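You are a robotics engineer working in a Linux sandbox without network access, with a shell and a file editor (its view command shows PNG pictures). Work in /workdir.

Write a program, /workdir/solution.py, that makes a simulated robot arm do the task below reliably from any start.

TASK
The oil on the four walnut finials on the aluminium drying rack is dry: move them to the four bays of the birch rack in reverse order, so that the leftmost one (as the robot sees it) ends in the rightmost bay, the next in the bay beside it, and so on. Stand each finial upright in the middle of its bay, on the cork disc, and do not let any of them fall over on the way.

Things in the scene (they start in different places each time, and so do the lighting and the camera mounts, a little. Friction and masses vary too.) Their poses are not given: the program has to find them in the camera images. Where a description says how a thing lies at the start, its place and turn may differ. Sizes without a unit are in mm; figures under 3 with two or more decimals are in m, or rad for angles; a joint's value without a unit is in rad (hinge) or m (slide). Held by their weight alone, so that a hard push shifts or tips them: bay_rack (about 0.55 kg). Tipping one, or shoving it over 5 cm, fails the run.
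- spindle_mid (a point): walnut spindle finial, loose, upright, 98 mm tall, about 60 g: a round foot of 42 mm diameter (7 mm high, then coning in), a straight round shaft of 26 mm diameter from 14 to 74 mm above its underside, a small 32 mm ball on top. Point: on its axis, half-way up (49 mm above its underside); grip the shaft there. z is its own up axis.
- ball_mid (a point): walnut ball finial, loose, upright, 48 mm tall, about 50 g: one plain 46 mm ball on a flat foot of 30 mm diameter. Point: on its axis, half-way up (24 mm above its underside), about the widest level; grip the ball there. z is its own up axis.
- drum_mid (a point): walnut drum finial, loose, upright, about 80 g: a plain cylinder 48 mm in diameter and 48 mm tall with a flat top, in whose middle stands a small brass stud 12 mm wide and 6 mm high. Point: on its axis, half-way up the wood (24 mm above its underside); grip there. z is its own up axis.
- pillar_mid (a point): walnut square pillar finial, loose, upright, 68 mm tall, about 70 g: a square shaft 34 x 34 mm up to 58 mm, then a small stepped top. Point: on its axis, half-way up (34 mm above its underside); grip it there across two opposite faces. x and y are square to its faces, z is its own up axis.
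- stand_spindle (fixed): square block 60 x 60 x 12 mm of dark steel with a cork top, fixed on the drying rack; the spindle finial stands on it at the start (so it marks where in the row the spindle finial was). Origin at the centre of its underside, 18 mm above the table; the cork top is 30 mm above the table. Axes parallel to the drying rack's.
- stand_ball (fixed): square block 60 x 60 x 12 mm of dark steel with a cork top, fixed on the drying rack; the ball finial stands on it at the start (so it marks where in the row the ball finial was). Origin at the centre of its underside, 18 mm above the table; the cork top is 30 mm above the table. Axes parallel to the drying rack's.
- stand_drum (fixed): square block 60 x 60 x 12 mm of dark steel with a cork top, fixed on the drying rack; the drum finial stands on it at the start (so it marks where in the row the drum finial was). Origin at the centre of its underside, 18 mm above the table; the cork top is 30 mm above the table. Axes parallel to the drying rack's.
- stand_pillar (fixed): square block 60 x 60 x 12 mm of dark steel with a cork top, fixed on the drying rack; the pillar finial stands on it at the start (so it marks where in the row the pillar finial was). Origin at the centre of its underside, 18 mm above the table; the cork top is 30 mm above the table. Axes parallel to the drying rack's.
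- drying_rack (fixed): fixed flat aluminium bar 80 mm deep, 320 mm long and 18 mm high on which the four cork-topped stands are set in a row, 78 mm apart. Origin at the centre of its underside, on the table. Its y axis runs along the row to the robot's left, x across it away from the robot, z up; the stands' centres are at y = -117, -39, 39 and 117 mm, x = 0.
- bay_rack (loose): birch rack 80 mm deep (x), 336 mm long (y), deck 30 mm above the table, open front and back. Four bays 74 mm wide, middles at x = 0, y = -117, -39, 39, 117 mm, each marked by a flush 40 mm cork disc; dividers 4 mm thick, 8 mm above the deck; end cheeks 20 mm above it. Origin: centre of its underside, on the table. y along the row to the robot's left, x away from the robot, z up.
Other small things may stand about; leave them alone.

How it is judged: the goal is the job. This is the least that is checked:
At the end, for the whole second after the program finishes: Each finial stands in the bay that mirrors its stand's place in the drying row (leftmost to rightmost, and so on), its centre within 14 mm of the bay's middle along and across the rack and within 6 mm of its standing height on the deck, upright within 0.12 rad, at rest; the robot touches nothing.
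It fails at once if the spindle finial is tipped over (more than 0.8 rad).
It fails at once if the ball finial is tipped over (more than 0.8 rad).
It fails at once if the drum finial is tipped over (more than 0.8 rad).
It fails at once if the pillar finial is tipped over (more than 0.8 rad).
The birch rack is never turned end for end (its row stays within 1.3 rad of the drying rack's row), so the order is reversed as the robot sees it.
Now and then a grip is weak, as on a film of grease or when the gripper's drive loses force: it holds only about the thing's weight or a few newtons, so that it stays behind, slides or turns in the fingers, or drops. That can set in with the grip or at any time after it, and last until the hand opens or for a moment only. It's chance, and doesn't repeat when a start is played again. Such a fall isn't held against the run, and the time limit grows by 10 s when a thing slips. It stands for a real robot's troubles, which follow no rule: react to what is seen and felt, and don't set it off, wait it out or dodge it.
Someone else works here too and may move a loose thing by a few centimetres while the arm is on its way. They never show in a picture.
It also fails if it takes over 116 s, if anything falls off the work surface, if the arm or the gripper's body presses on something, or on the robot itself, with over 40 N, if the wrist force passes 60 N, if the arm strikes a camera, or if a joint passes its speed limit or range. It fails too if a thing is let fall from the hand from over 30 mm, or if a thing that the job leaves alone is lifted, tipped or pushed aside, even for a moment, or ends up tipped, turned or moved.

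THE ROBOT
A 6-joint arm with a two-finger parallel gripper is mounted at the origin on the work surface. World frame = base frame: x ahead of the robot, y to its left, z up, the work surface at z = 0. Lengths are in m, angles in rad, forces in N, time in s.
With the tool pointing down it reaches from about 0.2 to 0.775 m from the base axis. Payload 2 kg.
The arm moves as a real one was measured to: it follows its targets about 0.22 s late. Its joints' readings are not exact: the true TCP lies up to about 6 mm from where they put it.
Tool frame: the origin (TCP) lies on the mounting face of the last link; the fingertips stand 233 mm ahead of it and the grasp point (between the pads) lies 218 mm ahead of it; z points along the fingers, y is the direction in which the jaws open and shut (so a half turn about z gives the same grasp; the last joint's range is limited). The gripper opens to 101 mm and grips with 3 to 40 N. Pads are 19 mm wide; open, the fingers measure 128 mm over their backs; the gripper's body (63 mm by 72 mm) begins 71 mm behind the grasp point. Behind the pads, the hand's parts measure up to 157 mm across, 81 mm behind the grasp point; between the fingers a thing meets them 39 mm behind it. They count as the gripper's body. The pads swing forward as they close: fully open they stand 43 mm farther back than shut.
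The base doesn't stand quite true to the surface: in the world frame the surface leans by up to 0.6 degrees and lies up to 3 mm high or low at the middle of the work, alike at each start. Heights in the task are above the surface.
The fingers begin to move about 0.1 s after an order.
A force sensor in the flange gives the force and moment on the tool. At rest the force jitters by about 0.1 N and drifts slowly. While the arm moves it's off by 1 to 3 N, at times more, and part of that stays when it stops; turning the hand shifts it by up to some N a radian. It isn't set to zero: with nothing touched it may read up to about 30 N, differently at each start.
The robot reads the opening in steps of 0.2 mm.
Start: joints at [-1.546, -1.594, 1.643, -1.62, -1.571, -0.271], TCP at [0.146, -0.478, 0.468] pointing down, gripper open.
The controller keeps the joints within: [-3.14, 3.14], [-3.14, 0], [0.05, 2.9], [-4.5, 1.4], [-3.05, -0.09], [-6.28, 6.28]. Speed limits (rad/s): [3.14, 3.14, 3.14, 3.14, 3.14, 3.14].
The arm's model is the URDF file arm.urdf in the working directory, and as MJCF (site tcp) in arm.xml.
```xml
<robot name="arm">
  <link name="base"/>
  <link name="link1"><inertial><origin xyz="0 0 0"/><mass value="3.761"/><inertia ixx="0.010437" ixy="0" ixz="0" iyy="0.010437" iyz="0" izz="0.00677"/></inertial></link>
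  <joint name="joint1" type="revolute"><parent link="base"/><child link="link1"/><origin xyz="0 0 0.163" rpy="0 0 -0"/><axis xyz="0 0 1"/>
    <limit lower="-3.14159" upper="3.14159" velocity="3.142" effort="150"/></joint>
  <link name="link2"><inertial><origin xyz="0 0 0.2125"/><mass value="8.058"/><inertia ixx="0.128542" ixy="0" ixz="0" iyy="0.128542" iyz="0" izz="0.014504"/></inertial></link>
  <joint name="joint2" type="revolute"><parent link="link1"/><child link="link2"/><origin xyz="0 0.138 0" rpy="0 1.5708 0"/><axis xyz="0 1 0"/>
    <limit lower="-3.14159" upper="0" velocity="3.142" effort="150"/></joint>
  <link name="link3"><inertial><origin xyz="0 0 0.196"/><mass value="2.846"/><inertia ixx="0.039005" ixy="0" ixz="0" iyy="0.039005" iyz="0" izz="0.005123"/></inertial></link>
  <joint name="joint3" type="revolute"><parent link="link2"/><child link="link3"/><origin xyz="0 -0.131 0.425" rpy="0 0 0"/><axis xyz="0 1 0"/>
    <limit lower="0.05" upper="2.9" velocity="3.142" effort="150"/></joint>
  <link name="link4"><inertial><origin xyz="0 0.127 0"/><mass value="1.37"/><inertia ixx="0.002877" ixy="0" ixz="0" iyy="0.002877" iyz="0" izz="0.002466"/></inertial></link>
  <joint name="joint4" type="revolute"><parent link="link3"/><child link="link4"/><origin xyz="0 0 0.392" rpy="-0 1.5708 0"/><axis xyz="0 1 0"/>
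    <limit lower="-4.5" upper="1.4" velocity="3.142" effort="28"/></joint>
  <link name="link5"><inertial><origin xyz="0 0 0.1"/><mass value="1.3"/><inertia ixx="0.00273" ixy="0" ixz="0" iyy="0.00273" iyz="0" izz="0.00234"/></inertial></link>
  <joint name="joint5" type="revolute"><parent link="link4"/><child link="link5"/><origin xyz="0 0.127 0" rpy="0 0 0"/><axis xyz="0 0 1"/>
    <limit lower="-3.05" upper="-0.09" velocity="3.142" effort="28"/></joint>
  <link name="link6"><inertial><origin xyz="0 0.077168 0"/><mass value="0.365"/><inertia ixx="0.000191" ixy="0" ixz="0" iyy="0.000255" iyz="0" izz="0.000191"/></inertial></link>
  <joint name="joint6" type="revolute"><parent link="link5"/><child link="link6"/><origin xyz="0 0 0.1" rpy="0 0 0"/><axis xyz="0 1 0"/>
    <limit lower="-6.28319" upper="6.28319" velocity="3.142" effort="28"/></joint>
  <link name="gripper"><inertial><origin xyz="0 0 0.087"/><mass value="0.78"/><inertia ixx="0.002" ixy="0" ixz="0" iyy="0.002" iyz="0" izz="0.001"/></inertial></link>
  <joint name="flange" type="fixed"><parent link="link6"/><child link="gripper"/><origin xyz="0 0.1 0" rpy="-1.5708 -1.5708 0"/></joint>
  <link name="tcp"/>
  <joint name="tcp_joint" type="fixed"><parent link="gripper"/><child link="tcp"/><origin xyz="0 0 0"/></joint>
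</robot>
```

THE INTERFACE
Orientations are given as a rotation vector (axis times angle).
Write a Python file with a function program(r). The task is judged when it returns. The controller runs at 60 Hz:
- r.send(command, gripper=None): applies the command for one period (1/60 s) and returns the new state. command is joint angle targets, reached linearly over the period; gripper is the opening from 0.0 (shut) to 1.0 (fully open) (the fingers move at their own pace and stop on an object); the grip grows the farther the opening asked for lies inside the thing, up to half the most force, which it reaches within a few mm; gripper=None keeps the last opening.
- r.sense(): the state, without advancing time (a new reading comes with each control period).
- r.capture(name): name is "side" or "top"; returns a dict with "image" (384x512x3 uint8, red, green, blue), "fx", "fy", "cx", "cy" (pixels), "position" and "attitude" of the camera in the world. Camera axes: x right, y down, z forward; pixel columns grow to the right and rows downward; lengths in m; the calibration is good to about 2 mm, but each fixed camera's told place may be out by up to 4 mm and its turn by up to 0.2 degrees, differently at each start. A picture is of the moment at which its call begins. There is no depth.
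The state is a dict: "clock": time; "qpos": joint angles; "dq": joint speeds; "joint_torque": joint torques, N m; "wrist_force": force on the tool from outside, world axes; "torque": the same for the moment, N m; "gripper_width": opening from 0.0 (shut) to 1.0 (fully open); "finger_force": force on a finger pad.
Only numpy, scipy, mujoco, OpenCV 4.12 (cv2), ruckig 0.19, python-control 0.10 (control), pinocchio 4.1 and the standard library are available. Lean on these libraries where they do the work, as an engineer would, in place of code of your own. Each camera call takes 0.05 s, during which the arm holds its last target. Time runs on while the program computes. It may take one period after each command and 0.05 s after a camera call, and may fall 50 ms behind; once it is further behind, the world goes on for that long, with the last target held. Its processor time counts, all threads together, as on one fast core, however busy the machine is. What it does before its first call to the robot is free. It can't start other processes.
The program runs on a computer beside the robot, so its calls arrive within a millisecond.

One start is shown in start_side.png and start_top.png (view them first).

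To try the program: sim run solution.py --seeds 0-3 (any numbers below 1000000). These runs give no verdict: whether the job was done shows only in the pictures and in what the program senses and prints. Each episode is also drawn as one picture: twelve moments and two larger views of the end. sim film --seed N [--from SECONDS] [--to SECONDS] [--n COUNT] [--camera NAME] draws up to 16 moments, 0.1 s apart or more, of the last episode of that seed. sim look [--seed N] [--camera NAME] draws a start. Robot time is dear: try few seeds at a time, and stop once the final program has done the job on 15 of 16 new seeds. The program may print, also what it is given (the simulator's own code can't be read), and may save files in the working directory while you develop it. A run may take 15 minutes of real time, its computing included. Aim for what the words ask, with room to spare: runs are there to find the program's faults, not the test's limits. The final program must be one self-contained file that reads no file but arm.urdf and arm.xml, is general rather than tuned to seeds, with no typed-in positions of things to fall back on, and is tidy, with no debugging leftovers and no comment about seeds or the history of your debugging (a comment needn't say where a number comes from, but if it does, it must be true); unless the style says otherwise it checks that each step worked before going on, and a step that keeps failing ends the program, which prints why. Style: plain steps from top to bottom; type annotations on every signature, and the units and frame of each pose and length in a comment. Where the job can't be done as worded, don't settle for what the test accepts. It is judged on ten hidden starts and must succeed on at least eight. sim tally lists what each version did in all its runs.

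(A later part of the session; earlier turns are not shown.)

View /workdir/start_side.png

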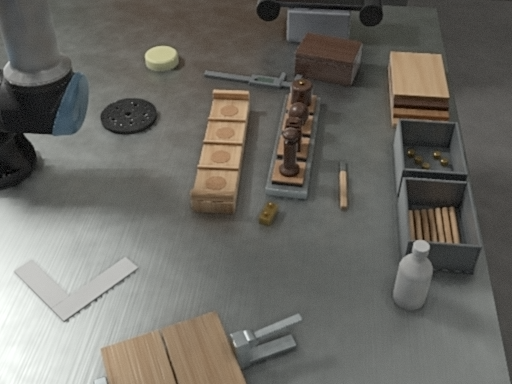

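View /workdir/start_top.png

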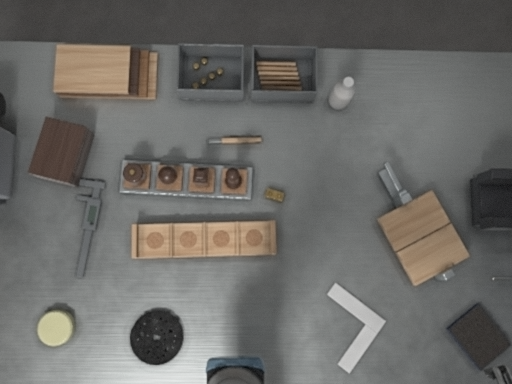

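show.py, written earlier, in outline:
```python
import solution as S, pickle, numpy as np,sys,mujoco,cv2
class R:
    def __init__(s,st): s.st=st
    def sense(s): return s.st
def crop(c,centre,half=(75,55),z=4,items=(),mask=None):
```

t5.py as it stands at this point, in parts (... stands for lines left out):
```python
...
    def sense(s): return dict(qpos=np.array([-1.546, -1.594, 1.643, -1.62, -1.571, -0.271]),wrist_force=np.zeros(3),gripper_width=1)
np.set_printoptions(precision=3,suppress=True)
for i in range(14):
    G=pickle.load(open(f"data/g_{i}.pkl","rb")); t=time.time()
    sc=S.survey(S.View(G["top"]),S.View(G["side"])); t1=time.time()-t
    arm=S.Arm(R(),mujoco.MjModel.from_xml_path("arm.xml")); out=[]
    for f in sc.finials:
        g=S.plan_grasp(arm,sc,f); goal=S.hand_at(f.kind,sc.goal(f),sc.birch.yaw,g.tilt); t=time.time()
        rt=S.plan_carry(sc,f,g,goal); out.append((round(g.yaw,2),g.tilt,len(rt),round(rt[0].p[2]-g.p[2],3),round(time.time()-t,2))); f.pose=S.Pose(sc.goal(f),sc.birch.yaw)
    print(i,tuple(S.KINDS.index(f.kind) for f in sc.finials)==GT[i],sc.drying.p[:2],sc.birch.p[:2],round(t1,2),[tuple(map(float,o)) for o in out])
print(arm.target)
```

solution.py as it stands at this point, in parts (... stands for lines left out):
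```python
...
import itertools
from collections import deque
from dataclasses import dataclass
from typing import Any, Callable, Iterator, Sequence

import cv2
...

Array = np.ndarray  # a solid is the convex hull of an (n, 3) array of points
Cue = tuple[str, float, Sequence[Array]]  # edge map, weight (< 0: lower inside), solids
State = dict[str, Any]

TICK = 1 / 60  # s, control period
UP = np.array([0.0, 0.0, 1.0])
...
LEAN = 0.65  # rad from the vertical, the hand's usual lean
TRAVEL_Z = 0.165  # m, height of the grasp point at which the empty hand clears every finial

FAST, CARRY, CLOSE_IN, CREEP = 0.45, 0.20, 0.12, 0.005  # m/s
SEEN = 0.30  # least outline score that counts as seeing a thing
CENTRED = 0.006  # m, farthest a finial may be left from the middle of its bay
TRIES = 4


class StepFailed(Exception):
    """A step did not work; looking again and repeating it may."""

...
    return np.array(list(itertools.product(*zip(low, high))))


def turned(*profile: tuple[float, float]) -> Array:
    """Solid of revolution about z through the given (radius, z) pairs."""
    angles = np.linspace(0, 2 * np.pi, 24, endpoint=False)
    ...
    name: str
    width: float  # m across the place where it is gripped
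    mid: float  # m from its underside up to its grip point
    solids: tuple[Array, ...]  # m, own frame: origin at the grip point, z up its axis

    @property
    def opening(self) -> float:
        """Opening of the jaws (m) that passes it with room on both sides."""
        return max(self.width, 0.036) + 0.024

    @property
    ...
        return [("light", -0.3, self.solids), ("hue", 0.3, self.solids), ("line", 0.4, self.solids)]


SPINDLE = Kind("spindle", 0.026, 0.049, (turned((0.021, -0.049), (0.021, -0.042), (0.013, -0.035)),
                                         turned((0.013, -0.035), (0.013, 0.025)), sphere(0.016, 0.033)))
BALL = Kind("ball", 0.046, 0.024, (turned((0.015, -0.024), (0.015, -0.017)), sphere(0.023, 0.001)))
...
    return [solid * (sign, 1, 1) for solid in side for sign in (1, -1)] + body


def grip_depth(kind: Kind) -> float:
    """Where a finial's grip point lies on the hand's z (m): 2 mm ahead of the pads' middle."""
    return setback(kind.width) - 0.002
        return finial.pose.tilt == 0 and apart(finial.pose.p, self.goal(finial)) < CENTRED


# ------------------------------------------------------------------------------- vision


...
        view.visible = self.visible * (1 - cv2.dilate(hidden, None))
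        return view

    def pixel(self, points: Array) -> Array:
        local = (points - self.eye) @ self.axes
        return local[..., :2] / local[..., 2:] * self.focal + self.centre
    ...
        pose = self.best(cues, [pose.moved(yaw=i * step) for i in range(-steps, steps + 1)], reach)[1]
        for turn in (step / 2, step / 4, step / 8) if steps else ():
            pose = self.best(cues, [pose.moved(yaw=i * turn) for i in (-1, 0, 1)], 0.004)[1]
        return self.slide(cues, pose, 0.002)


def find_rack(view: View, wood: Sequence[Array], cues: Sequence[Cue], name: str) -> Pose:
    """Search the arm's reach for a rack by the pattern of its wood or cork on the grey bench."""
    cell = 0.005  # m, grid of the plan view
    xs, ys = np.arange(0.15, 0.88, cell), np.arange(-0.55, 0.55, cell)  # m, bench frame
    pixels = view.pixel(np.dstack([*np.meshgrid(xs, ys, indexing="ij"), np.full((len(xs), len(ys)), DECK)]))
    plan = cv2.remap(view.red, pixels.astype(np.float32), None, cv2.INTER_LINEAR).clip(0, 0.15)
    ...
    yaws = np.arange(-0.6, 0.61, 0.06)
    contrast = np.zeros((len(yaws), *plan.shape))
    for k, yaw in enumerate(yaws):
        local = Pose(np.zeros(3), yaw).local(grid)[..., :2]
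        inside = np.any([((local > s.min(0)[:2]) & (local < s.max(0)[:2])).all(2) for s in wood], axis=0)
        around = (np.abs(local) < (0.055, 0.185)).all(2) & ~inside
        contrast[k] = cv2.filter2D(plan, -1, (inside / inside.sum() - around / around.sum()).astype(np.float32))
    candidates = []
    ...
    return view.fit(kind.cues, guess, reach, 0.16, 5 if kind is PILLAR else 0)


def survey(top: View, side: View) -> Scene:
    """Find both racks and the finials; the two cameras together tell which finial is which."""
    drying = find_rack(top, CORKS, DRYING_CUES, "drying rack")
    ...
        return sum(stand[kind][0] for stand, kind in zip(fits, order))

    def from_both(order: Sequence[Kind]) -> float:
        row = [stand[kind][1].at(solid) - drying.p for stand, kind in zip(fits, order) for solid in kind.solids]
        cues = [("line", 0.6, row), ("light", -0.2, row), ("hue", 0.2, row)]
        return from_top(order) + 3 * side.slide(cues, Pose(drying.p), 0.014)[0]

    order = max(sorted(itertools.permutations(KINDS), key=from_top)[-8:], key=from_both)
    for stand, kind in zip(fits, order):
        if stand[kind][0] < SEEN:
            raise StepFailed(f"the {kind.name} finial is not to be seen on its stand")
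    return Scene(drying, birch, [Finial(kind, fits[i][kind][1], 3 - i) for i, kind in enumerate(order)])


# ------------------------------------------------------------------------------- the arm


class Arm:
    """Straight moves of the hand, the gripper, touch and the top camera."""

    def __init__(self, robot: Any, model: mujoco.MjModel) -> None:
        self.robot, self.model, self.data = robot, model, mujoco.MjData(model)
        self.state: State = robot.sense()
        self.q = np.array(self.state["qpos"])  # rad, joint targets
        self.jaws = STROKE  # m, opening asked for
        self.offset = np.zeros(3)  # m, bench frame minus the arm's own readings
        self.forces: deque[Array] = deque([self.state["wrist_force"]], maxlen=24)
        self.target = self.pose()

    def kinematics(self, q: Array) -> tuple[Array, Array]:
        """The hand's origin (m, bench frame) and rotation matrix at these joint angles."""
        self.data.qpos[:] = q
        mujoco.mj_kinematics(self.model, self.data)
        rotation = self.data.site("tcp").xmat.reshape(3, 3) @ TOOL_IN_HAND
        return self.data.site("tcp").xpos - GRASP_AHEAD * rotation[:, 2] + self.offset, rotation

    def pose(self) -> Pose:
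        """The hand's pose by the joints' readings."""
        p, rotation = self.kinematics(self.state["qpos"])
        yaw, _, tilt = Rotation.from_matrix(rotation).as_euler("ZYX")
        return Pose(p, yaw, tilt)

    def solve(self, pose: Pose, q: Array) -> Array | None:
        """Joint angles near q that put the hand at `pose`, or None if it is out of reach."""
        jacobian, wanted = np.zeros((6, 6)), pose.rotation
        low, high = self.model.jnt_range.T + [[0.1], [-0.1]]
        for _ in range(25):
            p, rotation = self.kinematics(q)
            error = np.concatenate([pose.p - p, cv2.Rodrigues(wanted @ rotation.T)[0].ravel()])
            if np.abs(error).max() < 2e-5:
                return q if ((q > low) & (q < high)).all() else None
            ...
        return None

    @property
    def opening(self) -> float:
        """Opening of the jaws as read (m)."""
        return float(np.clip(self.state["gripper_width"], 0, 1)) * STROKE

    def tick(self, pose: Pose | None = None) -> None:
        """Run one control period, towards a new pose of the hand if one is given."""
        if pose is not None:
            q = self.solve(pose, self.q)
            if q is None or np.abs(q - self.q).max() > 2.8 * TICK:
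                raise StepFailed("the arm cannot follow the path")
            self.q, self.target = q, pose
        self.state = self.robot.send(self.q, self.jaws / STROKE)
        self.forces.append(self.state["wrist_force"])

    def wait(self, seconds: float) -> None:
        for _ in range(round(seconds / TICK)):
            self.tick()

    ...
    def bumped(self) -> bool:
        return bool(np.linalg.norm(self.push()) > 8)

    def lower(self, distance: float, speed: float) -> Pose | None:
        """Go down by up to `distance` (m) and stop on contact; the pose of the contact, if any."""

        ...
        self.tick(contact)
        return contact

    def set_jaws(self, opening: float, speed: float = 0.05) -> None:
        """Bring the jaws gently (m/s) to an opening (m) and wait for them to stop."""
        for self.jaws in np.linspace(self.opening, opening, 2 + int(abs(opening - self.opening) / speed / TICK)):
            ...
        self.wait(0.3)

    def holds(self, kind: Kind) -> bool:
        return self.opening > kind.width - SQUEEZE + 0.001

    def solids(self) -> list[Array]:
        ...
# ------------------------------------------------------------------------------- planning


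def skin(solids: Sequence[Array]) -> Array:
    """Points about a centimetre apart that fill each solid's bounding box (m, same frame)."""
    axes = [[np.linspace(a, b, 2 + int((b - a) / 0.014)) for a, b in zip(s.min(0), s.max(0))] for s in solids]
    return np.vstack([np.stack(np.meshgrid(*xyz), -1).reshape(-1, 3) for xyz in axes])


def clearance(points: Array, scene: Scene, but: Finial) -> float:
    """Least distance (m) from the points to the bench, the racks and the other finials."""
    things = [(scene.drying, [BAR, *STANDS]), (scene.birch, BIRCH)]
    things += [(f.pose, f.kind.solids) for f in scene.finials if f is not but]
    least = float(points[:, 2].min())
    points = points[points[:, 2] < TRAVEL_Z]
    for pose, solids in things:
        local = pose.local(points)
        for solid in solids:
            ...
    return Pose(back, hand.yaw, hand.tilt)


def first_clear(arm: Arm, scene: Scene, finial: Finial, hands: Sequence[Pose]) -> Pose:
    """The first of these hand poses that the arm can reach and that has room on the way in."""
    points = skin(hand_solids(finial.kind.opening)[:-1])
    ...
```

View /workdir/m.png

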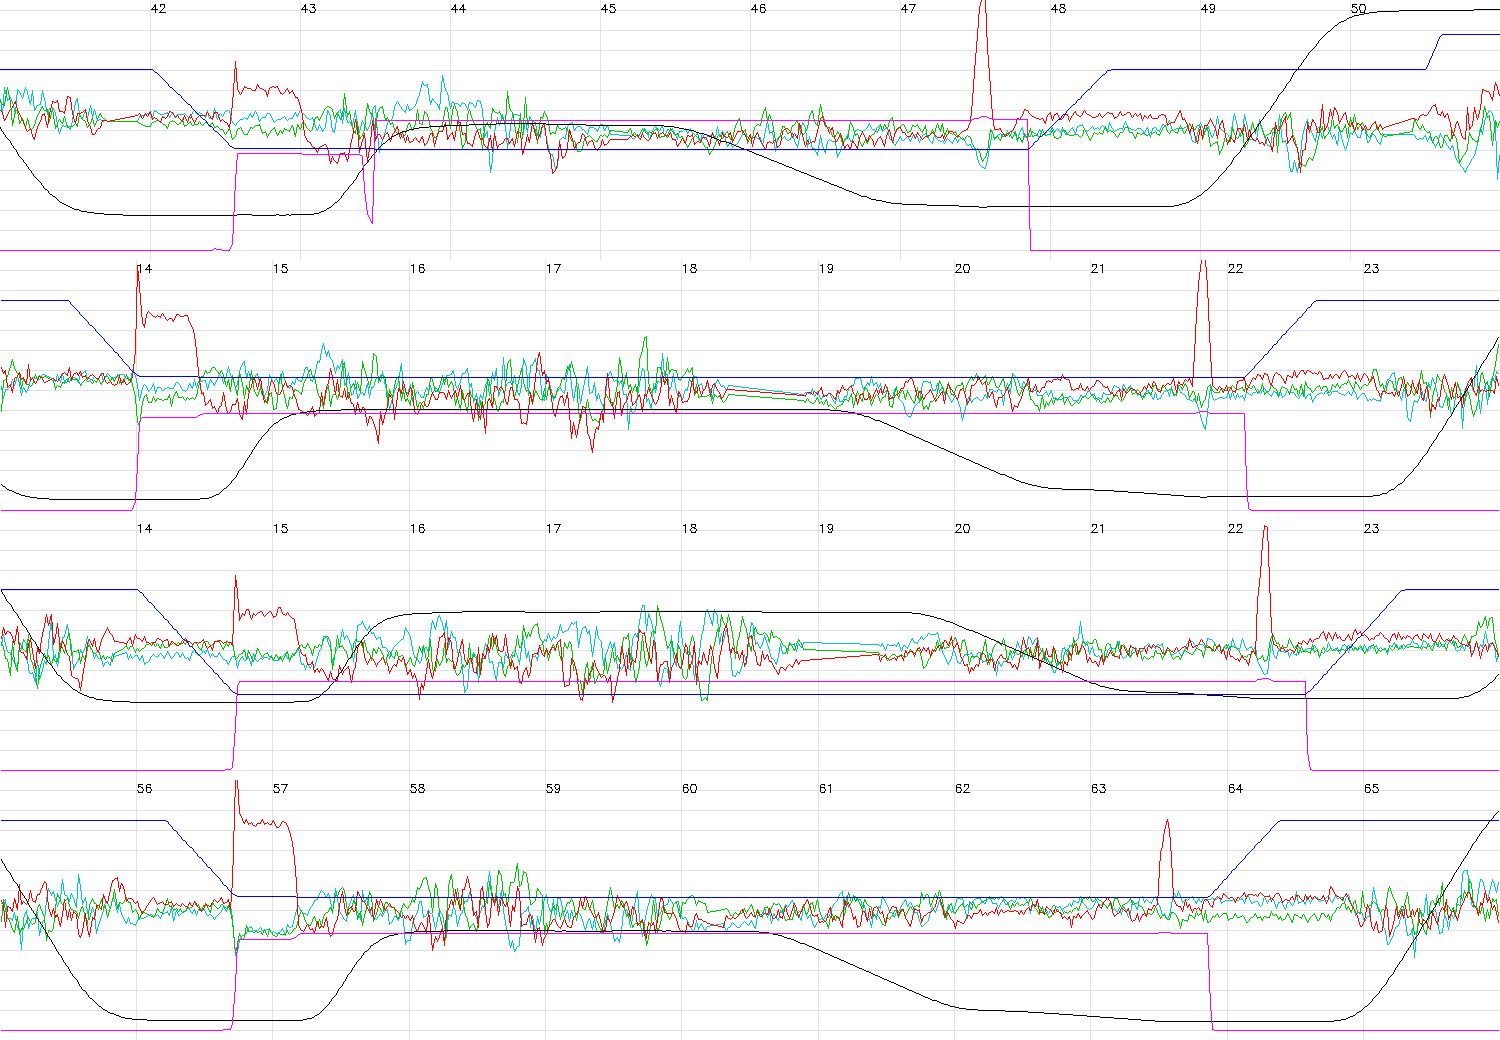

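```bash
cd /workdir; cp solution.py v1.py; python3 - <<'E'
s=open("solution.py").read()
def rep(a,b):
    global s
    assert a in s,a
    s=s.replace(a,b)
def span(a,b,new):
    global s
    i=s.index(a); j=s.index(b,i) if b else len(s); s=s[:i]+new+s[j:]
rep("Callable, Iterator, Sequence","Callable, Sequence, TypeVar")
rep("State = dict[str, Any]\n","Result = TypeVar(\"Result\")\n")
rep("self.state: State =","self.state: dict[str, Any] =")
span("FAST, CARRY","class StepFailed",'''LIFT = 0.045  # m above DECK at which a finial is carried; one that stays behind is then out of the jaws
HIGH_LIFT = 0.120  # m above DECK at which a carried finial clears the others

FAST, CARRY, CLOSE_IN, LOWER, CREEP = 0.45, 0.20, 0.15, 0.03, 0.006  # m/s
SEEN = 0.36  # least outline score that counts as seeing a thing
CLEARLY = 0.12  # lead in outline score that shows a thing has moved
CENTRED = 0.007  # m, farthest a finial may be left from the middle of its bay
TRIES = 4


''')
rep("finial\n\nLIFT","finial\nLIFT")
rep('''    solids: tuple[Array, ...]  #''','''    fallen: float  # rad, its tilt when it lies on its side
    solids: tuple[Array, ...]  #''')
span('SPINDLE = Kind',"KINDS =",'''SPINDLE = Kind("spindle", 0.026, 0.049, 1.64, (
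    turned((0.021, -0.049), (0.021, -0.042), (0.013, -0.035)), turned((0.013, -0.035), (0.013, 0.025)), sphere(0.016, 0.033)))
BALL = Kind("ball", 0.046, 0.024, 1.20, (turned((0.015, -0.024), (0.015, -0.017)), sphere(0.023, 0.001)))
DRUM = Kind("drum", 0.048, 0.024, 1.57, (turned((0.024, -0.024), (0.024, 0.024)), turned((0.006, 0.024), (0.006, 0.030))))
PILLAR = Kind("pillar", 0.034, 0.034, 1.57, (
    block((-0.017, -0.017, -0.034), (0.017, 0.017, 0.024)), block((-0.011, -0.011, 0.024), (0.011, 0.011, 0.034))))
''')
span("def grip_depth","# ------------------------------------------------------------------------------- vision",'''def carried(hand: Pose, hold: Pose) -> Pose:
    """Bench pose of a finial that has the pose `hold` in the hand's frame."""
    return Pose(hand.at(hold.p), hand.yaw, hand.tilt + hold.tilt)


def carrying(finial: Pose, hold: Pose) -> Pose:
    """Bench pose of the hand that brings a finial, held as `hold`, to the pose `finial`."""
    hand = finial.moved(tilt=-hold.tilt)
    return Pose(hand.at(-hold.p), hand.yaw, hand.tilt)


@dataclass(eq=False)
class Finial:
    kind: Kind
    pose: Pose  # of its grip point, as last seen; tilt 0 when it stands
    bay: int  # index in ROW of the bay it belongs in


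@dataclass
class Scene:
    drying: Pose  # of the middle of the drying rack, at the height of the cork tops
    birch: Pose  # of the middle of the birch rack's deck
    finials: list[Finial]  # in their order on the drying rack, right to left
    walnut: Array  # light, red and hue of a finial in the top camera
    clutter: Array  # per pixel of the top camera: walnut-coloured things that are no finials

    def goal(self, finial: Finial) -> Array:
        """Where the finial's grip point belongs (m)."""
        return self.birch.at((0, ROW[finial.bay], finial.kind.mid))

    def is_done(self, finial: Finial) -> bool:
        return finial.pose.tilt == 0 and apart(finial.pose.p, self.goal(finial)) < CENTRED

    def floor(self, point: Array) -> float:
        """Height (m) of what a thing at this point rests on: a stand, the bar, the deck or the bench."""
        parts = [(self.drying, solid) for solid in (BAR, *STANDS)] + [(self.birch, BIRCH[0])]
        return max((DECK + solid[:, 2].max() for rack, solid in parts if over(rack.local(point), solid)), default=0.0)

    def finial_solids(self, but: Finial | None = None) -> list[Array]:
        return [f.pose.at(solid) for f in self.finials if f is not but for solid in f.kind.solids]


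''')
rep('''def turned(''','''def over(points: Array, box: Array) -> Array:
    """Whether points lie within a block's outline in x and y (same frame)."""
    return ((points[..., :2] > box.min(0)[:2]) & (points[..., :2] < box.max(0)[:2])).all(-1)


def turned(''')
rep('''.local(grid)[..., :2]
        inside = np.any([((local > s.min(0)[:2]) & (local < s.max(0)[:2])).all(2) for s in wood], axis=0)
        around = (np.abs(local) < (0.055, 0.185)).all(2) & ~inside''','''.local(grid)
        inside = np.any([over(local, solid) for solid in wood], axis=0)
        around = over(local, block((-0.055, -0.185), (0.055, 0.185))) & ~inside''')
rep('''    def pixel(self, points''','''    def colours(self) -> Array:
        return np.dstack([cv2.GaussianBlur(self.light, (0, 0), 1), self.red, self.hue])

    def likeness(self, colour: Array) -> Array:
        """Per pixel, from 0 to 1, how like this light, red and hue it is."""
        return np.exp(-0.5 * (((self.colours() - colour) / (0.35, 0.09, 0.06)) ** 2).sum(2))

    def pixel(self, points''')
rep('''        return self.slide(cues, pose, 0.002)

''','''        return self.slide(cues, pose, 0.002)

    def has_moved(self, cues: Sequence[Cue], pose: Pose, reach: float) -> bool:
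        """Whether a thing fits clearly better somewhere within `reach` (m) than where it was."""
        return self.slide(cues, pose, reach)[0] > max(self.slide(cues, pose, 0.002)[0] + CLEARLY, 0.8 * SEEN)

''')
rep('''def survey(''','''def side_score(side: View, solids: Sequence[Array]) -> float:
    """How well finials (m, bench frame) fit the side camera's picture, allowing for its own error."""
    middle = np.vstack(solids).mean(0)
    solids = [solid - middle for solid in solids]
    return side.slide([("line", 0.6, solids), ("light", -0.2, solids), ("hue", 0.2, solids)], Pose(middle), 0.014)[0]


def survey(''')
span("        row = [stand[kind][1]","\n    order = max",'''        row = [stand[kind][1].at(solid) for stand, kind in zip(fits, order) for solid in kind.solids]
        return from_top(order) + 3 * side_score(side, row)
''')
span("    for stand, kind in zip(fits, order):\n        if stand","# ------------------------------------------------------------------------------- the arm",'''    for stand, kind in zip(fits, order):
        if stand[kind][0] < 0.8 * SEEN:
            raise StepFailed(f"the {kind.name} finial is not to be seen on its stand")
    finials = [Finial(kind, fits[i][kind][1], len(ROW) - 1 - i) for i, kind in enumerate(order)]
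    on_finials = top.without([f.pose.at(0.7 * solid) for f in finials for solid in f.kind.solids]).visible == 0
    walnut = np.median(top.colours()[on_finials], axis=0)
    off_rack = top.without([drying.at(block((-0.05, -0.17, -DECK), (0.05, 0.17, 0.10)))]).visible
    return Scene(drying, birch, finials, walnut, top.likeness(walnut) * off_rack)


def search(top: View, side: View, scene: Scene, finial: Finial) -> Pose:
    """Find a finial wherever it has come to rest, standing or lying."""
    kind, others = finial.kind, scene.finial_solids(but=finial)
    top = top.without(others)
    blobs = cv2.GaussianBlur((top.likeness(scene.walnut) - scene.clutter).clip(0) * top.visible, (0, 0), 5)
    least, found = 0.6 * blobs.max(), []
    for _ in range(3):
        _, strength, _, pixel = cv2.minMaxLoc(blobs)
        if strength < least:
            break
        cv2.circle(blobs, pixel, 16, 0, -1)
        floor = scene.floor(top.point(np.array(pixel), DECK + 0.02))
        score, pose = fit_upright(top, kind, Pose(top.point(np.array(pixel), floor + kind.mid)), 0.02)
        found.append((score + 0.05, pose))  # in doubt it is taken to stand
        height = -Pose(np.zeros(3), 0, kind.fallen).at(np.vstack(kind.solids))[:, 2].min()
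        lying = [Pose(top.point(np.array(pixel), floor + height), yaw, kind.fallen) for yaw in np.arange(20) * np.pi / 10]
        rough = sorted((top.slide(kind.cues, pose, 0.02) for pose in lying), key=lambda fit: -fit[0])[:4]
        found += [top.fit(kind.cues, pose, 0.004, 0.16, 1) for _, pose in rough]

    def from_both(fit: tuple[float, Pose]) -> float:
        nearer = [solid for solid in others if solid[:, 1].mean() < fit[1].p[1]]
        return fit[0] + side_score(side.without(nearer), [fit[1].at(solid) for solid in kind.solids])

    for f in found: print("   hyp %.2f %.2f" % (f[0], from_both(f)), f[1].p * 1e3, "%.2f %.2f" % (f[1].yaw, f[1].tilt))
    score, pose = max(found, key=from_both)
    if score < SEEN:
        raise StepFailed(f"the {kind.name} finial is nowhere to be seen")
    return pose


''')
# arm
rep('''    @property
    def opening(self) -> float:
        """Opening of the jaws as read''','''    def reaches(self, pose: Pose) -> bool:
        """Whether the arm can take this hand pose, elbow up and neither folded nor stretched out."""
        base = np.arctan2(pose.p[1], pose.p[0]) - 0.25
        q = self.solve(pose, np.array([base, -1.2, 1.6, -1.97, -1.57, base + np.pi / 2 - pose.yaw]))
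        return q is not None and 0.2 < q[2] < 2.6

    def recalibrate(self, by: Array) -> None:
        """Add to the offset (m); the arm stays where it is."""
        self.offset = self.offset + by
        self.target = self.target.moved(by)

    @property
    def opening(self) -> float:
        """Opening of the jaws as read''')
span("    def tick(","    def wait(",'''    def tick(self, pose: Pose | None = None) -> None:
        """Go on to a new pose of the hand, if given: one control period, more if a joint needs it."""
        q = self.q if pose is None else self.solve(pose, self.q)
        if q is None or np.abs(q - self.q).max() > 0.3:
            raise StepFailed("the arm cannot follow the path")
        periods = 1 + int(np.abs(q - self.q).max() / (2.2 * TICK))
        for command in np.linspace(self.q, q, periods + 1)[1:]:
            self.state = self.robot.send(command, self.jaws / STROKE)
            self.forces.append(self.state["wrist_force"])
        self.q, self.target = q, pose or self.target

''')
span("    def lower(","    def set_jaws",'''    def halt(self, speed: float) -> None:
        """Stop a descent at `speed` (m/s) where the hand is now."""
        here = Pose(self.pose().p, self.target.yaw, self.target.tilt)
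        for _ in range(4):  # the arm lags: a brief pull back stops it sooner than holding still
            self.tick(here.moved(speed * 0.3 * UP))
        self.tick(here)

    def lower(self, z: float, speed: float, stop: Callable[[], bool] = lambda: False) -> bool:
        """Go down to height z (m), unless contact or `stop` ends the descent first (then True)."""

        def ended() -> bool:
            return bool(self.push()[2] > (2.5 if speed <= CREEP else 4.0)) or stop()

        self.move(self.target.moved(min(z - self.target.p[2], 0) * UP), speed, ended)
        for _ in range(14):
            if ended():
                self.halt(speed)
                return True
            self.tick()
        return False

''')
rep("return self.opening > kind.width - SQUEEZE + 0.001","return self.opening > kind.width - SQUEEZE + 0.0015")
span("def skin(","def clearance",'''def skin(solids: Sequence[Array]) -> Array:
    """Points on and in the solids (m, same frame): corners, and steps along the lines between them."""
    clouds = []
    for solid in solids:
        corners = solid if len(solid) <= 16 else solid[::3]
        a, b = np.triu_indices(len(corners))
        clouds += [corners[a] + share * (corners[b] - corners[a]) for share in (0, 0.25, 0.5, 0.75)]
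    points = np.vstack(clouds)
    order = np.argsort(-np.linalg.norm(points - points.mean(0), axis=1))
    return points[order[np.unique(np.round(points[order] / 0.010), axis=0, return_index=True)[1]]]


''')
span("def first_clear","",'''def has_room(arm: Arm, scene: Scene, finial: Finial, hand: Pose, open_hand: Array, shut_hand: Array) -> bool:
    """Whether the arm reaches a hand pose, and the hand (points in its own frame) can come in and close."""
    way_in = [hand.towards(hover(hand), share).at(open_hand) for share in (0, 0.2, 0.4, 0.7)]
    return (arm.reaches(hand) and arm.reaches(hover(hand))
            and clearance(np.vstack([*way_in, hand.at(shut_hand)]), scene, finial) > 0.004)


def first_with_room(arm: Arm, scene: Scene, finial: Finial, options: Sequence[tuple[Pose, Pose]]) -> tuple[Pose, Pose]:
    """The hand pose and hold of the first workable option (finial's bench pose, its pose in the hand)."""
    clouds = [skin(hand_solids(opening)[:-1]) for opening in (finial.kind.opening, finial.kind.width)]
    for pose, hold in options:
        if has_room(arm, scene, finial, carrying(pose, hold), *clouds):
            return carrying(pose, hold), hold
    raise StepFailed(f"there is no room for the hand at the {finial.kind.name} finial")


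def plan_grasp(arm: Arm, scene: Scene, finial: Finial) -> tuple[Pose, Pose]:
    """The hand's pose for gripping a finial, and the finial's pose in the hand's frame."""
    kind, pose = finial.kind, finial.pose
    between_pads = (setback(kind.width) - 0.002) * UP  # m, hand frame
    if pose.tilt != 0:  # from its head end, a little above its axis so that the pads clear the floor
        yaw = wrap(pose.yaw, np.pi)
        pose = Pose(pose.p, yaw, pose.tilt * np.sign(np.cos(yaw - pose.yaw)))
        above = max(scene.floor(pose.p) + 0.023 - pose.p[2], 0.0) * UP
        slants = np.sign(pose.tilt) * np.array([0.8, 0.65, 0.95, 1.1])
        holds = [Pose(between_pads - Pose(np.zeros(3), yaw, pose.tilt - s).local(above), 0, s) for s in slants]
        return first_with_room(arm, scene, finial, [(pose, hold) for hold in holds])
    if kind is PILLAR:
        square = scene.drying.yaw + wrap(pose.yaw - scene.drying.yaw, np.pi / 2)
        yaws = square + np.array([0, np.pi / 2, -np.pi / 2])
    else:
        yaws = scene.drying.yaw + np.array([0, 0.4, -0.4, 0.8, -0.8, 1.2, -1.2, 1.57, -1.57])
    leans = (LEAN, -LEAN) if kind is SPINDLE else (LEAN, 0.3, 0.0, -LEAN)
    options = [(Pose(pose.p, yaw), Pose(between_pads, 0, -lean)) for yaw in yaws for lean in leans]
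    return first_with_room(arm, scene, finial, options)


def plan_release(arm: Arm, scene: Scene, finial: Finial, hold: Pose) -> Pose:
    """The hand's pose that stands the held finial in its bay, leaning to the right if there is room."""
    to_right = scene.birch.yaw + (0 if hold.tilt <= 0 else np.pi)
    yaws = [wrap(to_right + turn, 2 * np.pi) for turn in (0, np.pi, 0.6, -0.6, np.pi / 2, -np.pi / 2)]
    return first_with_room(arm, scene, finial, [(Pose(scene.goal(finial), yaw), hold) for yaw in yaws])[0]


def plan_carry(scene: Scene, finial: Finial, hold: Pose, start: Pose, goal: Pose) -> list[Pose]:
    """Hand poses along the lowest clear way from `start` to LIFT above `goal`."""
    points = np.vstack([skin(hand_solids(finial.kind.width)[:-1]), hold.at(skin(finial.kind.solids))])
    across = scene.birch.rotation[:, 0]
    gap = across * (across @ (goal.p - start.p))  # m, the part of the way that crosses the rows
    for lift in (LIFT, 0.075, HIGH_LIFT):
        first, last = (pose.moved((goal.p[2] + lift - pose.p[2]) * UP) for pose in (start, goal))
        if first.p[2] < start.p[2] - 0.01:
            continue
        routes = [[first, last]]
        for share in (0.4, 0.7, 1.0):
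            routes += [[first, first.moved(share * gap), last], [first, last.moved(-share * gap), last]]
        for route in routes:
            way = [a.towards(b, share) for a, b in zip(route, route[1:])
                   for share in np.linspace(0, 1, 2 + int(apart(a.p, b.p) / 0.02))]
            if clearance(np.vstack([pose.at(points) for pose in way]), scene, finial) > 0.012:
                return route + [goal.moved(LIFT * UP)]
    raise StepFailed(f"there is no clear way to carry the {finial.kind.name} finial")


# ------------------------------------------------------------------------------- steps

STAND_BACK = Pose(np.array([0.32, -0.38, 0.21]), 0.0, 0.3)  # hand pose that leaves both cameras a clear view


def retry(step: Callable[[], Result], recover: Callable[[], None]) -> Result:
    """Run a step until it works, recovering after each failure; the last failure is passed on."""
    for _ in range(TRIES - 1):
        try:
            return step()
        except StepFailed as failure:
            print(f"{failure}; trying again")
            recover()
    return step()


def travel(arm: Arm, goal: Pose) -> None:
    """Take the empty hand to `goal`, above everything."""
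    if arm.target.p[2] < TRAVEL_Z - 0.01:
        arm.move(hover(arm.target), CLOSE_IN)
    arm.move(goal, FAST)


def birch_has_moved(view: View, scene: Scene) -> bool:
    return view.without(scene.finial_solids()).has_moved(BIRCH_CUES, scene.birch, 0.06)


def locate_birch(view: View, scene: Scene) -> None:
    """Measure the birch rack's pose anew; the finials that stand in it go along."""
    score, pose = view.without(scene.finial_solids()).fit(BIRCH_CUES, scene.birch, 0.06, 0.06, 5)
    print(f"   birch {score:.2f} {(pose.p - scene.birch.p) * 1e3} {pose.yaw - scene.birch.yaw:.3f}")
    if score < SEEN:
        raise StepFailed("the birch rack is not where it was")
    for finial in filter(scene.is_done, scene.finials):
        finial.pose = Pose(pose.at(scene.birch.local(finial.pose.p)), finial.pose.yaw + pose.yaw - scene.birch.yaw)
    scene.birch = pose


def locate_finial(view: View, scene: Scene, finial: Finial, reach: float) -> bool:
    """Measure a finial's pose anew within `reach` (m) of the last one; False if it is not there."""
    view = view.without(scene.finial_solids(but=finial))
    if finial.pose.tilt == 0:
        score, pose = fit_upright(view, finial.kind, finial.pose, reach)
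    else:
        score, pose = view.fit(finial.kind.cues, finial.pose, reach, 0.1, 2)
    print(f"   {finial.kind.name} {score:.2f} {(pose.p - finial.pose.p) * 1e3} {pose.yaw - finial.pose.yaw:.3f}")
    if score >= SEEN:
        finial.pose = pose
    return score >= SEEN


def finger_error(arm: Arm, reach: float) -> Array | None:
    """How far (m, up to `reach`) the camera sees the pads from where the arm has them, if it sees them."""
    arm.settle()
    view, hand, solids = View(arm.robot.capture("top")), arm.pose(), hand_solids(arm.opening)
    cues = [("light", -1.0, solids[:2])]
    seen = view.fit(cues, hand, reach)[1]
    score, seen = view.without([seen.at(solid) for solid in solids[2:]]).fit(cues, seen, 0.002)
    print(f"   fingers {score:.2f} {(seen.p - hand.p) * 1e3}")
    return seen.p - hand.p if score > 0.5 else None


def calibrate(arm: Arm, scene: Scene) -> None:
    """Measure Arm.offset over an empty bay: z by touching the deck, x and y by the camera."""
    arm.jaws = 0.030
    tip = -Pose(np.zeros(3), 0, LEAN).at(hand_solids(arm.jaws)[0])[:, 2].min()  # m, grasp point to lowest corner

    def over_bay(gap: float) -> Pose:
        return Pose(scene.birch.at((0, ROW[1], tip + gap)), scene.birch.yaw, LEAN)

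    travel(arm, hover(over_bay(0)))
    view = arm.look()
    if birch_has_moved(view, scene):
        print("the birch rack has been moved")
        locate_birch(view, scene)
    arm.move(over_bay(0.030), CLOSE_IN)
    if birch_has_moved(arm.look(), scene):
        raise StepFailed("the birch rack has been moved")
    arm.move(over_bay(0.013), CLOSE_IN / 2)
    arm.settle()
    if not arm.lower(over_bay(-0.013).p[2], CREEP):
        raise StepFailed("the fingertips did not find the deck")
    arm.recalibrate((DECK + tip - arm.target.p[2]) * UP)
    arm.move(over_bay(0.025), CLOSE_IN)
    error = finger_error(arm, 0.018)
    if error is None:
        raise StepFailed("the fingers are not to be seen")
    arm.recalibrate(error)
    print("   offset", arm.offset * 1e3)


def pick(arm: Arm, scene: Scene, finial: Finial) -> Pose:
    """Grip a finial; returns its pose in the hand's frame."""
    kind = finial.kind
    arm.jaws = kind.opening
    travel(arm, hover(plan_grasp(arm, scene, finial)[0]))
    view = arm.look()
    for other in scene.finials:
        if other is not finial and view.without(scene.finial_solids(other)).has_moved(other.kind.cues, other.pose, 0.04):
            locate_finial(view, scene, other, 0.04)
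    if not locate_finial(view, scene, finial, 0.04):
        raise StepFailed(f"the {kind.name} finial is not where it was")

    grasp, hold = plan_grasp(arm, scene, finial)
    error = finger_error(arm, 0.007)  # what is left of the arm's error at this spot
    if error is not None:
        grasp = grasp.moved(-error)
    arm.move(hover(grasp), CLOSE_IN)
    if not arm.move(grasp, CLOSE_IN, arm.bumped):
        arm.halt(LOWER)
        raise StepFailed(f"the hand met something on its way to the {kind.name} finial")
    if arm.look().without(scene.finial_solids(finial)).has_moved(kind.cues, finial.pose, 0.04):
        raise StepFailed(f"the {kind.name} finial has been moved")

    arm.set_jaws(kind.width - SQUEEZE)
    print(f"   grip {arm.opening * 1e3:.1f} {arm.state['finger_force']:.1f}")
    if abs(arm.opening - kind.width) > 0.003:
        raise StepFailed(f"the jaws closed to {arm.opening * 1000:.0f} mm on the {kind.name} finial")
    if arm.state["finger_force"] < 8:
        raise StepFailed(f"the grip on the {kind.name} finial is weak")
    return hold


def carry(arm: Arm, scene: Scene, finial: Finial, hold: Pose) -> Pose:
    """Bring the held finial upright over its bay; returns the hand's pose for setting it down."""

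    def follow(route: Sequence[Pose]) -> None:
        for pose in route:
            if not arm.move(pose, CARRY, lambda: not arm.holds(finial.kind)):
                raise StepFailed(f"the {finial.kind.name} finial slipped out of the jaws")
        finial.pose = Pose(carried(arm.target, hold).p, arm.target.yaw)

    for _ in range(TRIES):
        goal = plan_release(arm, scene, finial, hold)
        high = arm.target.moved((goal.p[2] + HIGH_LIFT - arm.target.p[2]) * UP)
        if finial.pose.tilt != 0 or abs(goal.yaw - high.yaw) > 2:  # turn up high, with the hand hanging straight
            follow([high, Pose(high.p, high.yaw), Pose(high.p, goal.yaw), Pose(high.p, goal.yaw, goal.tilt)])
        follow(plan_carry(scene, finial, hold, arm.target, goal))
        if not birch_has_moved(arm.look(), scene):
            return goal
        print("the birch rack has been moved")
        high = goal.moved(HIGH_LIFT * UP)
        follow([high, Pose(scene.birch.at((0, ROW[0] - 0.08, high.p[2] - DECK)), goal.yaw, goal.tilt)])
        locate_birch(arm.look(), scene)
    raise StepFailed("the birch rack keeps moving")


def set_down(arm: Arm, kind: Kind, z: float) -> None:
    """Lower a held finial until it is felt to stand, with the hand near height z (m), and let it go.

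    It touches down early if it has slid in the jaws, and unfelt if the grip is weak.
    """

    def dropped() -> bool:
        return not arm.holds(kind)

    while not dropped():
        if arm.lower(z + 0.005, LOWER, dropped):  # feel again slowly, to be sure
            arm.move(arm.target.moved(0.002 * UP), LOWER)
            arm.wait(0.4)
        if arm.lower(max(arm.target.p[2] - 0.009, z - 0.004), CREEP, dropped) or arm.target.p[2] < z - 0.0035:
            break
    print("   contact %.1f" % ((arm.target.p[2] - z) * 1e3))
    slipped = dropped()
    arm.wait(0.1)
    arm.set_jaws(kind.opening)
    if slipped:
        raise StepFailed(f"the {kind.name} finial slipped out of the jaws")


def transfer(arm: Arm, scene: Scene, finial: Finial) -> None:
    """Stand one finial in the middle of its bay and see that it stays there."""
    if scene.is_done(finial):
        return
    hold = pick(arm, scene, finial)
    goal = carry(arm, scene, finial, hold)
    set_down(arm, finial.kind, goal.p[2])
    finial.pose = Pose(scene.goal(finial), goal.yaw)
    arm.move(hover(arm.target), CLOSE_IN)
    if not locate_finial(arm.look(), scene, finial, 0.02) or not scene.is_done(finial):
        raise StepFailed(f"the {finial.kind.name} finial is not seen in the middle of its bay")


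def stand_back(arm: Arm, scene: Scene) -> View:
    """Take the hand out of the way and look at the birch rack again."""
    travel(arm, STAND_BACK)
    view = arm.look()
    locate_birch(view, scene)
    return view


def find_again(arm: Arm, scene: Scene, finial: Finial, view: View) -> None:
    finial.pose = search(view, View(arm.robot.capture("side")), scene, finial)
    how = "standing" if finial.pose.tilt == 0 else "lying"
    print(f"the {finial.kind.name} finial is {how} at x = {finial.pose.p[0]:.3f} m, y = {finial.pose.p[1]:.3f} m")


def start_over(arm: Arm, scene: Scene, finial: Finial) -> None:
    """After a failed transfer: free the hand without dropping anything, and find the finial."""
    kind = finial.kind
    if arm.jaws < kind.width and arm.holds(kind):
        arm.settle()
        arm.lower(scene.floor(arm.target.p) + kind.mid - setback(kind.width), LOWER / 2, lambda: not arm.holds(kind))
    arm.set_jaws(kind.opening)
    find_again(arm, scene, finial, stand_back(arm, scene))


def program(r: Any) -> None:
    np.set_printoptions(precision=1, suppress=True)
    arm = Arm(r, mujoco.MjModel.from_xml_path("arm.xml"))
    try:
        scene = retry(lambda: survey(View(r.capture("top")), View(r.capture("side"))), lambda: arm.wait(0.2))
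        print("right to left on the drying rack:", ", ".join(finial.kind.name for finial in scene.finials))
        print("  ", scene.drying.p * 1e3, scene.birch.p * 1e3)
        retry(lambda: calibrate(arm, scene), lambda: stand_back(arm, scene))
        for _ in range(TRIES):
            for finial in scene.finials:
                retry(lambda: transfer(arm, scene, finial), lambda: start_over(arm, scene, finial))
            view = stand_back(arm, scene)
            for finial in scene.finials:
                if not locate_finial(view, scene, finial, 0.02):
                    find_again(arm, scene, finial, view)
            if all(map(scene.is_done, scene.finials)):
                errors = (f"{f.kind.name} {1000 * apart(f.pose.p, scene.goal(f)):.1f} mm" for f in scene.finials)
                print("done; off the middle of the bay:", ", ".join(errors))
                return
        raise StepFailed("the finials do not stay in their bays")
    except StepFailed as failure:
        print("gave up:", failure)
''')
open("solution.py","w").write(s)
s=open("t5.py").read()
s=s.replace("g=S.plan_grasp(arm,sc,f); goal=S.hand_at(f.kind,sc.goal(f),sc.birch.yaw,g.tilt); t=time.time()","t=time.time();g,h=S.plan_grasp(arm,sc,f); goal=S.plan_release(arm,sc,f,h)").replace("plan_carry(sc,f,g","plan_carry(sc,f,h,g").replace("g.tilt,len","g.tilt,round(goal.yaw,2),len").replace("sc.drying.p[:2],sc.birch.p[:2],","")
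open("t5.py","w").write(s)
E
python3 t5.py
cat > t8.py <<'E'
from show import *
import io,contextlib,time
np.set_printoptions(precision=1,suppress=True)
for i in range(14):
    G=pickle.load(open(f"data/g_{i}.pkl","rb")); sc=S.survey(S.View(G["top"]),S.View(G["side"])); T,D=S.View(G["top2"]),S.View(G["side2"]); out=[]
    for f in sc.finials:
        b=io.StringIO(); t=time.process_time()
        with contextlib.redirect_stdout(b): p=S.search(T,D,sc,f)
        L=[l.split() for l in b.getvalue().splitlines()]; up=max(float(l[2]) for l in L if l[-1]=="0.00"); ly=max(float(l[2]) for l in L if l[-1]!="0.00")
        out.append("%s %.0fmm %.2f (%d, %.1fs)"%(f.kind.name,S.apart(p.p,f.pose.p)*1e3,up-ly,len(L)//5,time.process_time()-t))
    print(i,*out,sep=" | ")
E
python3 t8.py
```

```text
0 True 2.89 [(0.11, 0.65, -0.02, 4.0, 0.045, 0.06), (0.11, 0.65, -0.02, 4.0, 0.045, 0.05), (0.27, 0.65, -0.02, 3.0, 0.045, 0.02), (0.11, 0.65, -0.02, 4.0, 0.045, 0.03)]
1 True 2.87 [(-0.12, 0.65, 0.05, 4.0, 0.045, 0.07), (-0.12, 0.65, 0.05, 4.0, 0.045, 0.05), (-0.12, 0.65, 0.05, 3.0, 0.045, 0.06), (-0.24, 0.65, 0.05, 4.0, 0.045, 0.05)]
2 True 3.52 [(0.03, 0.65, -0.08, 3.0, 0.045, 0.05), (0.15, 0.65, -0.08, 3.0, 0.045, 0.07), (0.03, 0.65, -0.08, 3.0, 0.045, 0.17), (0.03, 0.65, -0.08, 4.0, 0.045, 0.13)]
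3 True 2.73 [(-0.05, 0.65, -0.11, 4.0, 0.045, 0.06), (0.13, 0.65, -0.11, 4.0, 0.045, 0.04), (-0.05, 0.65, -0.11, 3.0, 0.045, 0.05), (-0.05, 0.65, -0.11, 4.0, 0.045, 0.06)]
4 True 3.05 [(-0.1, 0.65, -0.11, 4.0, 0.045, 0.06), (-0.1, 0.65, -0.11, 4.0, 0.045, 0.07), (0.0, 0.65, -0.11, 3.0, 0.045, 0.03), (-0.1, 0.65, -0.11, 4.0, 0.045, 0.07)]
5 True 2.74 [(-0.05, 0.65, -0.08, 4.0, 0.045, 0.05), (-0.11, 0.65, -0.08, 3.0, 0.045, 0.04), (-0.11, 0.65, -0.08, 3.0, 0.045, 0.06), (-0.11, 0.65, -0.08, 4.0, 0.045, 0.09)]
6 True 3.05 [(-0.07, 0.65, 0.08, 4.0, 0.045, 0.05), (0.05, 0.65, 0.08, 3.0, 0.045, 0.02), (-0.07, 0.65, 0.08, 3.0, 0.045, 0.04), (-0.07, 0.65, 0.08, 4.0, 0.045, 0.03)]
7 True 2.4 [(-0.02, 0.65, -0.04, 4.0, 0.045, 0.08), (-0.02, 0.65, -0.04, 3.0, 0.045, 0.04), (0.24, 0.65, -0.04, 3.0, 0.045, 0.02), (-0.02, 0.65, -0.04, 4.0, 0.045, 0.03)]
8 True 2.55 [(0.06, 0.65, -0.03, 3.0, 0.045, 0.04), (0.06, 0.65, -0.03, 3.0, 0.045, 0.05), (0.06, 0.65, -0.03, 4.0, 0.045, 0.04), (0.2, 0.65, -0.03, 4.0, 0.045, 0.03)]
9 True 2.74 [(0.06, 0.65, 0.1, 4.0, 0.045, 0.07), (0.06, 0.65, 0.1, 3.0, 0.045, 0.04), (0.14, 0.65, 0.1, 4.0, 0.045, 0.04), (0.06, 0.65, 0.1, 4.0, 0.045, 0.06)]
10 True 1.94 [(0.11, 0.65, 0.08, 4.0, 0.045, 0.03), (-0.09, 0.65, 0.08, 3.0, 0.045, 0.04), (-0.09, 0.65, 0.08, 3.0, 0.045, 0.07), (-0.09, 0.65, 0.08, 4.0, 0.045, 0.03)]
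11 True 2.49 [(-0.37, 0.65, -0.09, 4.0, 0.045, 0.04), (-0.11, 0.65, -0.09, 4.0, 0.045, 0.07), (-0.11, 0.65, -0.09, 3.0, 0.045, 0.03), (-0.11, 0.65, -0.09, 4.0, 0.045, 0.06)]
12 True 2.35 [(-0.08, 0.65, 0.05, 4.0, 0.045, 0.06), (-0.08, 0.65, 0.05, 3.0, 0.045, 0.03), (-0.18, 0.65, 0.05, 4.0, 0.045, 0.04), (-0.08, 0.65, 0.05, 4.0, 0.045, 0.08)]
13 True 2.59 [(-0.06, 0.65, -0.12, 4.0, 0.045, 0.05), (-0.06, 0.65, -0.12, 3.0, 0.045, 0.04), (-0.06, 0.65, -0.12, 4.0, 0.045, 0.04), (0.0, 0.65, -0.12, 4.0, 0.045, 0.04)]
Pose(p=array([ 0.146, -0.478,  0.251]), yaw=np.float64(0.29579996276344156), tilt=np.float64(-0.00013463836728067058))
0 | ball 0mm 0.26 (1, 1.0s) | spindle 0mm 0.76 (1, 0.9s) | pillar 0mm 0.08 (1, 1.0s) | drum 0mm 0.47 (1, 1.1s)
1 | spindle 0mm 0.74 (1, 1.2s) | drum 0mm 0.33 (2, 2.4s) | ball 0mm 0.00 (1, 1.0s) | pillar 0mm 0.11 (1, 1.2s)
2 | spindle 0mm 0.46 (1, 0.9s) | pillar 0mm 0.08 (1, 1.0s) | ball 2mm -0.01 (1, 0.9s) | drum 0mm 0.59 (1, 1.2s)
3 | drum 0mm 0.56 (1, 1.2s) | pillar 0mm 0.23 (1, 1.1s) | ball 0mm 0.14 (1, 0.9s) | spindle 0mm 0.80 (1, 1.0s)
4 | drum 0mm 0.47 (1, 1.0s) | spindle 0mm 0.53 (1, 0.7s) | pillar 0mm 0.17 (1, 0.8s) | ball 0mm 0.17 (1, 0.6s)
5 | pillar 0mm 0.11 (1, 0.7s) | drum 0mm 0.19 (2, 1.6s) | ball 0mm 0.12 (1, 1.0s) | spindle 0mm 0.85 (1, 1.2s)
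6 | ball 0mm 0.13 (1, 0.9s) | pillar 0mm 0.09 (1, 1.2s) | spindle 0mm 0.30 (1, 1.1s) | drum 0mm 0.39 (1, 1.1s)
7 | spindle 0mm 0.73 (1, 0.7s) | ball 0mm 0.09 (1, 0.5s) | pillar 1mm 0.08 (1, 0.8s) | drum 0mm 0.17 (1, 1.1s)
8 | spindle 0mm 0.49 (1, 1.0s) | ball 0mm 0.05 (1, 0.8s) | drum 0mm 0.41 (1, 1.3s) | pillar 2mm -0.03 (1, 1.1s)
9 | spindle 0mm 0.72 (1, 1.0s) | drum 0mm 0.35 (1, 1.1s) | pillar 0mm 0.33 (1, 1.1s) | ball 0mm 0.12 (1, 0.8s)
10 | pillar 0mm 0.18 (1, 1.0s) | ball 0mm 0.18 (1, 0.8s) | spindle 0mm 0.47 (1, 0.9s) | drum 1mm 0.30 (1, 1.1s)
11 | pillar 0mm 0.22 (1, 1.0s) | spindle 0mm 0.48 (1, 1.0s) | drum 0mm 0.32 (1, 1.0s) | ball 0mm 0.08 (1, 0.7s)
12 | ball 0mm 0.20 (1, 1.0s) | drum 0mm 0.39 (1, 1.2s) | pillar 0mm 0.03 (1, 1.1s) | spindle 0mm 0.61 (1, 1.0s)
13 | spindle 0mm 0.67 (1, 1.1s) | ball 0mm 0.05 (1, 0.9s) | drum 0mm 0.45 (1, 1.2s) | pillar 1mm 0.02 (1, 1.1s)
```

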